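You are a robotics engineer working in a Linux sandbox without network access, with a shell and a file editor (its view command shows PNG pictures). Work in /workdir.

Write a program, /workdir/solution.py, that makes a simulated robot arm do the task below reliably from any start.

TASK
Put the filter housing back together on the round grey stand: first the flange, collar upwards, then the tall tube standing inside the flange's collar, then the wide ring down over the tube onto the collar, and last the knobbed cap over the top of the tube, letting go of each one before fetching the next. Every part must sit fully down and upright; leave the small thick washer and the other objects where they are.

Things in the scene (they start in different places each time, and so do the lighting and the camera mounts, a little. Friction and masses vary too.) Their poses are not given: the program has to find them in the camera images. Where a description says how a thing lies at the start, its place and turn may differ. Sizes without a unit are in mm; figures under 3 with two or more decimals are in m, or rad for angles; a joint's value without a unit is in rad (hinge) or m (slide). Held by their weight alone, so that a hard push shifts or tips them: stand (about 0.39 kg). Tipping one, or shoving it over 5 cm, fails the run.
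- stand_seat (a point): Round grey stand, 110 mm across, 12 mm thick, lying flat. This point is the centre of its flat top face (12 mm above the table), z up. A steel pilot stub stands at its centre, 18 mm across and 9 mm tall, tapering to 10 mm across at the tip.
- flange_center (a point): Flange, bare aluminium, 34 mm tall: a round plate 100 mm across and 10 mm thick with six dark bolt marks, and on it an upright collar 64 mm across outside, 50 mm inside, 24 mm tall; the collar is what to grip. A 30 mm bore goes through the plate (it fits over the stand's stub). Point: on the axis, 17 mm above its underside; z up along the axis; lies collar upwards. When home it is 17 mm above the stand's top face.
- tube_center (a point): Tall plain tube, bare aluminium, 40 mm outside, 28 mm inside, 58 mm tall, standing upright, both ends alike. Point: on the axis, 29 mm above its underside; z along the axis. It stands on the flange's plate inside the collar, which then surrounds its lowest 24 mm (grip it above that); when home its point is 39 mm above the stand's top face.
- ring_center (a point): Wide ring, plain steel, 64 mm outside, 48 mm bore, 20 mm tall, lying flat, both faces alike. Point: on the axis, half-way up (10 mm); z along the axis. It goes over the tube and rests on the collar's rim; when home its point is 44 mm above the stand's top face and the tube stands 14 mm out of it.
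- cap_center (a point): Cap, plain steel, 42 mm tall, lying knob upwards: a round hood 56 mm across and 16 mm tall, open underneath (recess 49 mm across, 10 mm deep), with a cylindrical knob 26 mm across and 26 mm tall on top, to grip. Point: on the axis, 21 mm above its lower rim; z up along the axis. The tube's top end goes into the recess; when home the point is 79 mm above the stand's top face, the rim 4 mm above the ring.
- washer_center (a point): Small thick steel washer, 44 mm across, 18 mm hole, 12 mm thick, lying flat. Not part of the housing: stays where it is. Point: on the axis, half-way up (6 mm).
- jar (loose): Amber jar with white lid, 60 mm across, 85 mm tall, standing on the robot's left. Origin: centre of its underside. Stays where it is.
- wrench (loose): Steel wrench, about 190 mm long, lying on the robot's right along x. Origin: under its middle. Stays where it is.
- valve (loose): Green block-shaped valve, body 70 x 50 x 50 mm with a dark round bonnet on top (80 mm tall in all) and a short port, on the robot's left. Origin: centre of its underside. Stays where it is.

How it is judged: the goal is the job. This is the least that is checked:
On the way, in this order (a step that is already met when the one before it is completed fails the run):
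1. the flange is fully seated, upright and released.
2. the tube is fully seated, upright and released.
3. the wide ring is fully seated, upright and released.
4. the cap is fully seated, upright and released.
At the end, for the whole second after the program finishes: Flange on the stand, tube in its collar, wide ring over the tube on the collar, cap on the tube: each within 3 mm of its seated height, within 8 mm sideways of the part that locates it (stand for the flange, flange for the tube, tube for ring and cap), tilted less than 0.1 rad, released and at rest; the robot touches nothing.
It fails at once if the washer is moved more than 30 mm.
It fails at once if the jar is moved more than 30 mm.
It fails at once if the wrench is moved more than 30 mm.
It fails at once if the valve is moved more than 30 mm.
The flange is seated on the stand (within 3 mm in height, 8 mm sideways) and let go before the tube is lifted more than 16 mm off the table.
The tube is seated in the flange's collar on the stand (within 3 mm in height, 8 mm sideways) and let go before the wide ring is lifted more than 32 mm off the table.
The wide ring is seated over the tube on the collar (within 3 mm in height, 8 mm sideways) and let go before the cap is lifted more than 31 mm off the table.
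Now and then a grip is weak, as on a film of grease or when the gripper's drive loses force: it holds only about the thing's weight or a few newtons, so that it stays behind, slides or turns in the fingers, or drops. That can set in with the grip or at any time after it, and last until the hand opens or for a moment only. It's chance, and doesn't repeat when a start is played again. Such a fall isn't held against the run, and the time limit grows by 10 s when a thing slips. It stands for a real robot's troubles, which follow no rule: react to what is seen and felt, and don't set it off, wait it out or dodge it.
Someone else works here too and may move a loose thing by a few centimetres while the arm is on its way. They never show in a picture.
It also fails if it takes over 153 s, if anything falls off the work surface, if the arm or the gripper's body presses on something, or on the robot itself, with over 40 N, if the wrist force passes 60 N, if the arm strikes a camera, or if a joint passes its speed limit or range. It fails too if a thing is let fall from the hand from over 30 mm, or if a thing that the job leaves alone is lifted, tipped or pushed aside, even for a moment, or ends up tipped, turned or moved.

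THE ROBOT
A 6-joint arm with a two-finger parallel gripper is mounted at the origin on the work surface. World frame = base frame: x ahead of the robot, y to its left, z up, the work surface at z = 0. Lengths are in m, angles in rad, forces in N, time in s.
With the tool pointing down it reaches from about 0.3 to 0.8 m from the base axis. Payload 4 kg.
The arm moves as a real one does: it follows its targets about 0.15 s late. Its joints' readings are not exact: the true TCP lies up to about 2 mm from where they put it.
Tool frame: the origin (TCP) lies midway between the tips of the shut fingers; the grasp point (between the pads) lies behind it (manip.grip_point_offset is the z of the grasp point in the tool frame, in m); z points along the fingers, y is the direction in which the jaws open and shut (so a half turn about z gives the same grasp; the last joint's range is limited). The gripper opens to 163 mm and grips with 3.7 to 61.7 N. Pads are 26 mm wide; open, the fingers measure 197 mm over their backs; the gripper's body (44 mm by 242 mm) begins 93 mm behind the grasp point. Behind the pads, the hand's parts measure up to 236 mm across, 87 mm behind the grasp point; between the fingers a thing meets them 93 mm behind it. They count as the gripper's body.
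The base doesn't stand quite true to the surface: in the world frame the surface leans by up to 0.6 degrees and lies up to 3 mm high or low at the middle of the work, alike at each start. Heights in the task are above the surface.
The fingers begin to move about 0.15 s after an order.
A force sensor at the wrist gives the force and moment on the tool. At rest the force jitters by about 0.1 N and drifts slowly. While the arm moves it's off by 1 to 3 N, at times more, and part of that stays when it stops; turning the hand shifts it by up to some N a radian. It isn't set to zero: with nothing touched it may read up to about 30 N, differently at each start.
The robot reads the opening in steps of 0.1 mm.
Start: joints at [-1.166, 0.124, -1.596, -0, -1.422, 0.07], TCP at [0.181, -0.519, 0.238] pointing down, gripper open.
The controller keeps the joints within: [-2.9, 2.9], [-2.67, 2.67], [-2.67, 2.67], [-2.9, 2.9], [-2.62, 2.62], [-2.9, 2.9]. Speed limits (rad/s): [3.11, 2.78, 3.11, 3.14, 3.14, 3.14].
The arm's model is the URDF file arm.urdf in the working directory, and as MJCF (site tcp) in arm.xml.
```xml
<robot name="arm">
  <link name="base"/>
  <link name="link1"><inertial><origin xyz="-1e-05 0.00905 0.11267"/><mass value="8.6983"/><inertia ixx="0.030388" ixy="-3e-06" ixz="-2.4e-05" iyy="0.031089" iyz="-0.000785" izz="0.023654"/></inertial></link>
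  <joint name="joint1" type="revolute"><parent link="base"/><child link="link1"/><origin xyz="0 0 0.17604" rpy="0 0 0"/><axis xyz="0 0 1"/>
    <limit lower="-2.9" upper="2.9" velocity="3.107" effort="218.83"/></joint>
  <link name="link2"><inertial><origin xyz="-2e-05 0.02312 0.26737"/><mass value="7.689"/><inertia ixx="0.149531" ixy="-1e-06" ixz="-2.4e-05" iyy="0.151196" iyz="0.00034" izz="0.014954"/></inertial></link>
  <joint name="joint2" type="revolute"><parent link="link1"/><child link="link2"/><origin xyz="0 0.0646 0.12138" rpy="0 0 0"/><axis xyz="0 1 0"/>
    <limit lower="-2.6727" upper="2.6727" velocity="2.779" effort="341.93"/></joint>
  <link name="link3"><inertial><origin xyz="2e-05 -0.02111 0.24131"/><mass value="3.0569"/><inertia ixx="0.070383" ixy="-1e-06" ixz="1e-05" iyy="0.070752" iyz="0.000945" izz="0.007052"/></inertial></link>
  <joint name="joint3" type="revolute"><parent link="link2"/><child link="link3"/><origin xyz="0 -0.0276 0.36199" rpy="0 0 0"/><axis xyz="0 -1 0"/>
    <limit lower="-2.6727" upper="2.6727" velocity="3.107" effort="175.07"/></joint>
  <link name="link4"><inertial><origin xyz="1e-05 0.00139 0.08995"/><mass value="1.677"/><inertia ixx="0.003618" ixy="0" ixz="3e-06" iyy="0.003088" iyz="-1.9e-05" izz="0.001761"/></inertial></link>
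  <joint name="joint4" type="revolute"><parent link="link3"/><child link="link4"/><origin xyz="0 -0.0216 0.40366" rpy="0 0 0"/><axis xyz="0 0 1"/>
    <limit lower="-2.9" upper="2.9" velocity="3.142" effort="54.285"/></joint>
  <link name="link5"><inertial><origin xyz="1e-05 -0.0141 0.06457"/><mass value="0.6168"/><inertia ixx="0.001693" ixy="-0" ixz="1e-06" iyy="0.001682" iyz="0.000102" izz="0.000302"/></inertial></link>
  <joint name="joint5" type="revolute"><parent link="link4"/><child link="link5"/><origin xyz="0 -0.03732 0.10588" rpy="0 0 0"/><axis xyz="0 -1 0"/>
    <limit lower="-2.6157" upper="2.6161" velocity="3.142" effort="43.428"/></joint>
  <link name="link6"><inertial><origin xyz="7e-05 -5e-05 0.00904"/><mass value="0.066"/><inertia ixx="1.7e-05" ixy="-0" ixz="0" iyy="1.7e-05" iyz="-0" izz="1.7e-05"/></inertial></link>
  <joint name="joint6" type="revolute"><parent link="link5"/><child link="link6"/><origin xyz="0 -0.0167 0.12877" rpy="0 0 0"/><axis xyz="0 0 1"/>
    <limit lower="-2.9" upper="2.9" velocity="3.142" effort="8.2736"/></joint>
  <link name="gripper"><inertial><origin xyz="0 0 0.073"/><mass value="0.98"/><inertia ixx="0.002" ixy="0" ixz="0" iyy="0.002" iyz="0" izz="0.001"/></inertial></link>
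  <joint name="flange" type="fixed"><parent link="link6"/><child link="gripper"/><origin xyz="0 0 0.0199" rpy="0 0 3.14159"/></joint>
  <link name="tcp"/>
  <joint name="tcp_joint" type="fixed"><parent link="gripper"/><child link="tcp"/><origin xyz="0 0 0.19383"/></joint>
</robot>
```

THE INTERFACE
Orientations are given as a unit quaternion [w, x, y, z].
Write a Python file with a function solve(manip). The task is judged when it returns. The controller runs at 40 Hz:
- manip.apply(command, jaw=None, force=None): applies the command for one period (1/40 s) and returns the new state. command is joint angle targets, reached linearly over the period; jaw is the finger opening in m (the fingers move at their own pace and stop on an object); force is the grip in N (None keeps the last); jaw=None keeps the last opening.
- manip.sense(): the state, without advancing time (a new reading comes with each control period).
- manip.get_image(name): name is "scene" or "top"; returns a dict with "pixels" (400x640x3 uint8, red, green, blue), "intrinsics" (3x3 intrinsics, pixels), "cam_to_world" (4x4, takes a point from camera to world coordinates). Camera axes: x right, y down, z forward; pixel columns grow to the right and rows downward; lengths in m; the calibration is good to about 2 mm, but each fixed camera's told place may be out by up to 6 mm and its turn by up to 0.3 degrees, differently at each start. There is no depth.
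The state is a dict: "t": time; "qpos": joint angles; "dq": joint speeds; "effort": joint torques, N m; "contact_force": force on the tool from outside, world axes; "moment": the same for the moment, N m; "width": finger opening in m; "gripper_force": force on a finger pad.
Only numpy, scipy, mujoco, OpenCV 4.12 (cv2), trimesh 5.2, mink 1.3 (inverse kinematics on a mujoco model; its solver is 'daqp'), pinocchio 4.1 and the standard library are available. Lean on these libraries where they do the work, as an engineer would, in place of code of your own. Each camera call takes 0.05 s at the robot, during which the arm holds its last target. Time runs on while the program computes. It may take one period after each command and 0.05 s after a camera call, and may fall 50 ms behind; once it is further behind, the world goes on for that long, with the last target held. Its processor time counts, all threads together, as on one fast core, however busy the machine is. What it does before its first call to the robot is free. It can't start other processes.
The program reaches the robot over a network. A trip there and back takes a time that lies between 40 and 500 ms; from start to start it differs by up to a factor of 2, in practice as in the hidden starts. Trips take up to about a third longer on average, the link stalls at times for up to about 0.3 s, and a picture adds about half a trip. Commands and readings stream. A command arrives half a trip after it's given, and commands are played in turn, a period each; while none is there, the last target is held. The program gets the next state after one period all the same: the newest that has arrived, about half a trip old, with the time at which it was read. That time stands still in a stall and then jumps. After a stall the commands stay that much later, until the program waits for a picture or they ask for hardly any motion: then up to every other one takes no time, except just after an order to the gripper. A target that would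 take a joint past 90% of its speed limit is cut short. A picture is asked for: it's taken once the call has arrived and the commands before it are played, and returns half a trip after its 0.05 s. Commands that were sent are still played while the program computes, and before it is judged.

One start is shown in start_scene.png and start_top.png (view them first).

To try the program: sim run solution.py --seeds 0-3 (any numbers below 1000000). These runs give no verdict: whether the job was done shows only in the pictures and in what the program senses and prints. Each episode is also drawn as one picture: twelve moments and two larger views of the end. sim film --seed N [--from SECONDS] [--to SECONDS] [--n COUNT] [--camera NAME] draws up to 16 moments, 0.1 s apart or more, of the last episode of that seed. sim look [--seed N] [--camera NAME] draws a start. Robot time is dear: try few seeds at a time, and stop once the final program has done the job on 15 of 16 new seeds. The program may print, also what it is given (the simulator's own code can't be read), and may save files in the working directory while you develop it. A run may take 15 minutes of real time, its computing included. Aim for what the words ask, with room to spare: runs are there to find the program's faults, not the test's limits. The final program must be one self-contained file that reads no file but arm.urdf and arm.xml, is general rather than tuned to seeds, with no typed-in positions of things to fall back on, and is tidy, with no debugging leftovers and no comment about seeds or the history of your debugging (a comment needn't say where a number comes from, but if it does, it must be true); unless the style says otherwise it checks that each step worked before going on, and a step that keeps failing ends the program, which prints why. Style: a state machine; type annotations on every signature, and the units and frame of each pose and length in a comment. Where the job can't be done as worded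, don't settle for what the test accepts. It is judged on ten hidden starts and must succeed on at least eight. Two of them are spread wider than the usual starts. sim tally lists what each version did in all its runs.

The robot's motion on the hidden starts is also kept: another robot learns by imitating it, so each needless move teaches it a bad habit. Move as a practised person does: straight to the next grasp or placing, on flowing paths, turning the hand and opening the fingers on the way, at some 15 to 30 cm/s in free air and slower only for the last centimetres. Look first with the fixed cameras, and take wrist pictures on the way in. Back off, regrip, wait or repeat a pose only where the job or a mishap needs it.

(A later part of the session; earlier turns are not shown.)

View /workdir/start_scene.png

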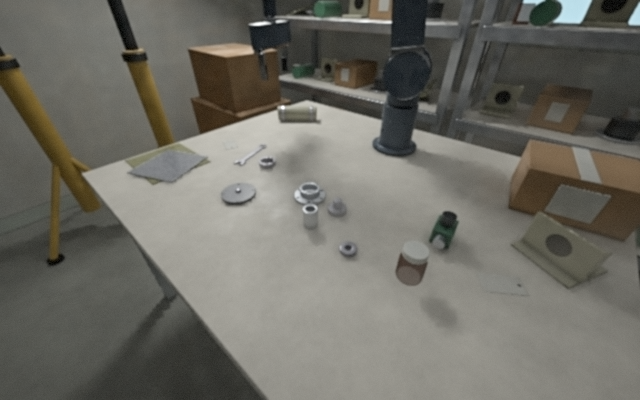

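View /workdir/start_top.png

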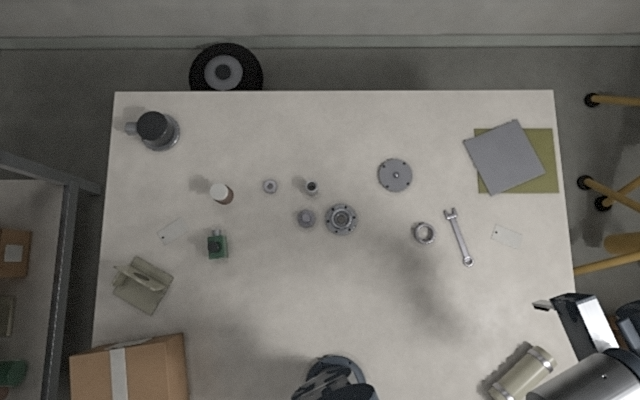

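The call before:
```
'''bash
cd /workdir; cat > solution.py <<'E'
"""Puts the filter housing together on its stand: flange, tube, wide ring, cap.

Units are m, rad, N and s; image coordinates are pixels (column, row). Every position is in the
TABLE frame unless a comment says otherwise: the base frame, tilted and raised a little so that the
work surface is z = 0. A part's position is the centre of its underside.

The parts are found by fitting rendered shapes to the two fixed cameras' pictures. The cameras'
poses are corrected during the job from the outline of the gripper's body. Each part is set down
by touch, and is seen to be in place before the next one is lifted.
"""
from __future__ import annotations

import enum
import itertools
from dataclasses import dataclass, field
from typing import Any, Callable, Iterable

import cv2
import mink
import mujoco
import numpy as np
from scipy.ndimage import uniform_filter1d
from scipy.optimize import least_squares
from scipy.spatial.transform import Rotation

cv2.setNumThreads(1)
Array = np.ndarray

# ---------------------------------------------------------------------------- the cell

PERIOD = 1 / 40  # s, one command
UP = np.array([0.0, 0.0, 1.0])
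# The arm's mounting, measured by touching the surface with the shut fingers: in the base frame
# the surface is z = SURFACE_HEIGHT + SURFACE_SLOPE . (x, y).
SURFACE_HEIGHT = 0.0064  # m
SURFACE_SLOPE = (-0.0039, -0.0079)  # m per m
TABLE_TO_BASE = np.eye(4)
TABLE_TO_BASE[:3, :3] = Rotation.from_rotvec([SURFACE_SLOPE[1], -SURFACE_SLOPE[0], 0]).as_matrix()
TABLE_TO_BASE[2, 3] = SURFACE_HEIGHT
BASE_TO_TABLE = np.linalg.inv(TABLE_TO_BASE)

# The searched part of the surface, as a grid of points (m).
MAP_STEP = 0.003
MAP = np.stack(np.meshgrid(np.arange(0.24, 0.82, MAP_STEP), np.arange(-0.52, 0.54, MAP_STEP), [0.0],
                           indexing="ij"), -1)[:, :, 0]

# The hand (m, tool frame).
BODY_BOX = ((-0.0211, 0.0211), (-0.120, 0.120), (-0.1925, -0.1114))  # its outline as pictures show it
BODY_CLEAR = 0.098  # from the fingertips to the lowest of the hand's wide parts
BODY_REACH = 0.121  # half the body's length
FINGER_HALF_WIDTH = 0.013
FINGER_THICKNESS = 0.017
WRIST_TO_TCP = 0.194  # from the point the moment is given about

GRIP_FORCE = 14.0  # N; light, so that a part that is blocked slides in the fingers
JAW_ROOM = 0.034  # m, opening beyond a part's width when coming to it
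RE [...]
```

View /workdir/pics/z.png

```text
0 0.58 [0. 5. 6. 8. 7. 8.] 10 49 73|74 59|81 48|57 59|55 72|66 68
1 0.54 [1. 8. 6. 7. 7. 8.] 10 54 68|70 64|82 59|53 67|57 69|54 75
2 0.57 [0. 6. 8. 6. 6. 8.] 11 47 79|72 49|78 52|47 64|68 75|56 73
3 0.50 [1. 3. 3. 4. 4. 4.] 10 61 79|68 77|86 50|43 74|68 83|71 75
4 0.51 [  0.   2.   1. 177.   6. 219.] 10 64 74|73 53|72 56|38 59|46 63|43 60
5 0.52 [1. 3. 3. 4. 5. 4.] 10 43 79|77 59|73 71|62 73|58 73|65 73
6 0.50 [1. 2. 1. 3. 2. 2.] 10 67 80|71 70|75 77|56 82|74 74|79 88
7 0.49 [1. 3. 2. 4. 2. 5.] 10 59 76|72 64|83 57|51 77|72 68|80 76
8 0.46 [0. 3. 3. 4. 6. 3.] 10 57 79|72 65|67 83|41 74|60 72|68 76
9 0.55 [1. 5. 5. 8. 6. 5.] 11 56 75|73 49|75 45|71 49|62 65|65 76
10 0.46 [0. 4. 3. 9. 6. 5.] 9 49 70|75 61|82 41|36 60|59 74|61 66
11 0.47 [0. 2. 3. 1. 4. 3.] 11 61 77|69 72|73 72|47 78|62 70|70 91
12 0.49 [1. 1. 3. 9. 4. 3.] 9 62 68|81 69|82 67|65 50|70 67|92 80
13 0.53 [0. 4. 8. 9. 8. 7.] 9 50 74|82 48|75 53|56 61|63 61|74 74
14 0.59 [1. 1. 1. 2. 1. 1.] 11 48 72|68 65|78 56|84 74|57 54|75 69
15 0.59 [1. 2. 3. 5. 5. 3.] 10 62 76|72 60|72 60|66 55|66 74|61 74
16 0.51 [1. 7. 6. 3. 5. 8.] 11 60 73|72 71|74 66|55 78|50 61|83 77
17 0.52 [ 1.  8.  7. 10.  9. 11.] 9 58 70|73 62|76 53|61 69|66 74|61 65
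18 0.53 [0. 2. 1. 3. 1. 3.] 10 68 77|72 60|72 70|47 64|67 71|42 79
19 0.49 [0. 1. 1. 3. 1. 4.] 11 56 77|76 81|76 54|50 79|59 62|68 91
20 0.51 [0. 5. 3. 4. 4. 4.] 10 60 76|78 56|76 67|49 75|78 74|58 66
21 0.59 [1. 4. 5. 2. 7. 8.] 10 50 68|74 60|74 57|44 77|78 77|70 75
22 0.54 [0. 6. 6. 9. 6. 8.] 10 62 68|74 60|85 57|81 63|56 73|90 76
23 0.54 [0. 4. 5. 5. 5. 8.] 10 60 74|71 56|68 48|46 68|75 48|54 76
24 0.56 [1. 0. 4. 1. 3. 1.] 9 56 79|78 57|80 56|84 56|55 62|77 66
25 0.50 [1. 5. 7. 5. 3. 8.] 11 49 72|73 57|76 55|63 66|72 54|74 72
26 0.54 [ 1.  8.  9. 11.  8.  9.] 10 62 67|68 80|71 71|34 74|70 75|68 79
27 0.44 [1. 2. 1. 4. 3. 1.] 11 52 74|77 57|88 52|59 48|60 66|77 60
28 0.49 [0. 1. 6. 8. 9. 8.] 10 64 79|78 75|76 62|64 54|58 55|64 78
29 0.56 [1. 4. 3. 6. 3. 3.] 10 60 74|74 81|78 78|53 86|60 70|69 89
30 0.47 [1. 3. 5. 6. 5. 4.] 11 60 79|80 60|78 65|61 71|51 76|60 69
31 0.50 [0. 5. 4. 2. 5. 6.] 10 57 57|71 60|82 40|57 61|57 79|86 78
32 0.50 [1. 2. 4. 5. 5. 4.] 9 47 80|73 72|79 61|53 78|64 72|67 86
33 0.58 [0. 1. 0. 1. 1. 2.] 10 49 56|76 61|82 58|69 66|69 69|64 71
34 0.50 [1. 3. 6. 6. 5. 5.] 11 62 74|70 58|71 53|79 59|64 63|68 63
35 0.53 [  1.   4.   2. 428.   2.   2.] 10 51 70|71 53|76 49|45 47|37 66|48 67
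36 0.48 [1. 5. 4. 7. 3. 3.] 10 61 75|74 65|81 61|65 54|51 75|55 72
37 0.53 [1. 2. 4. 8. 4. 5.] 10 66 79|77 64|83 56|56 53|85 74|73 76
```

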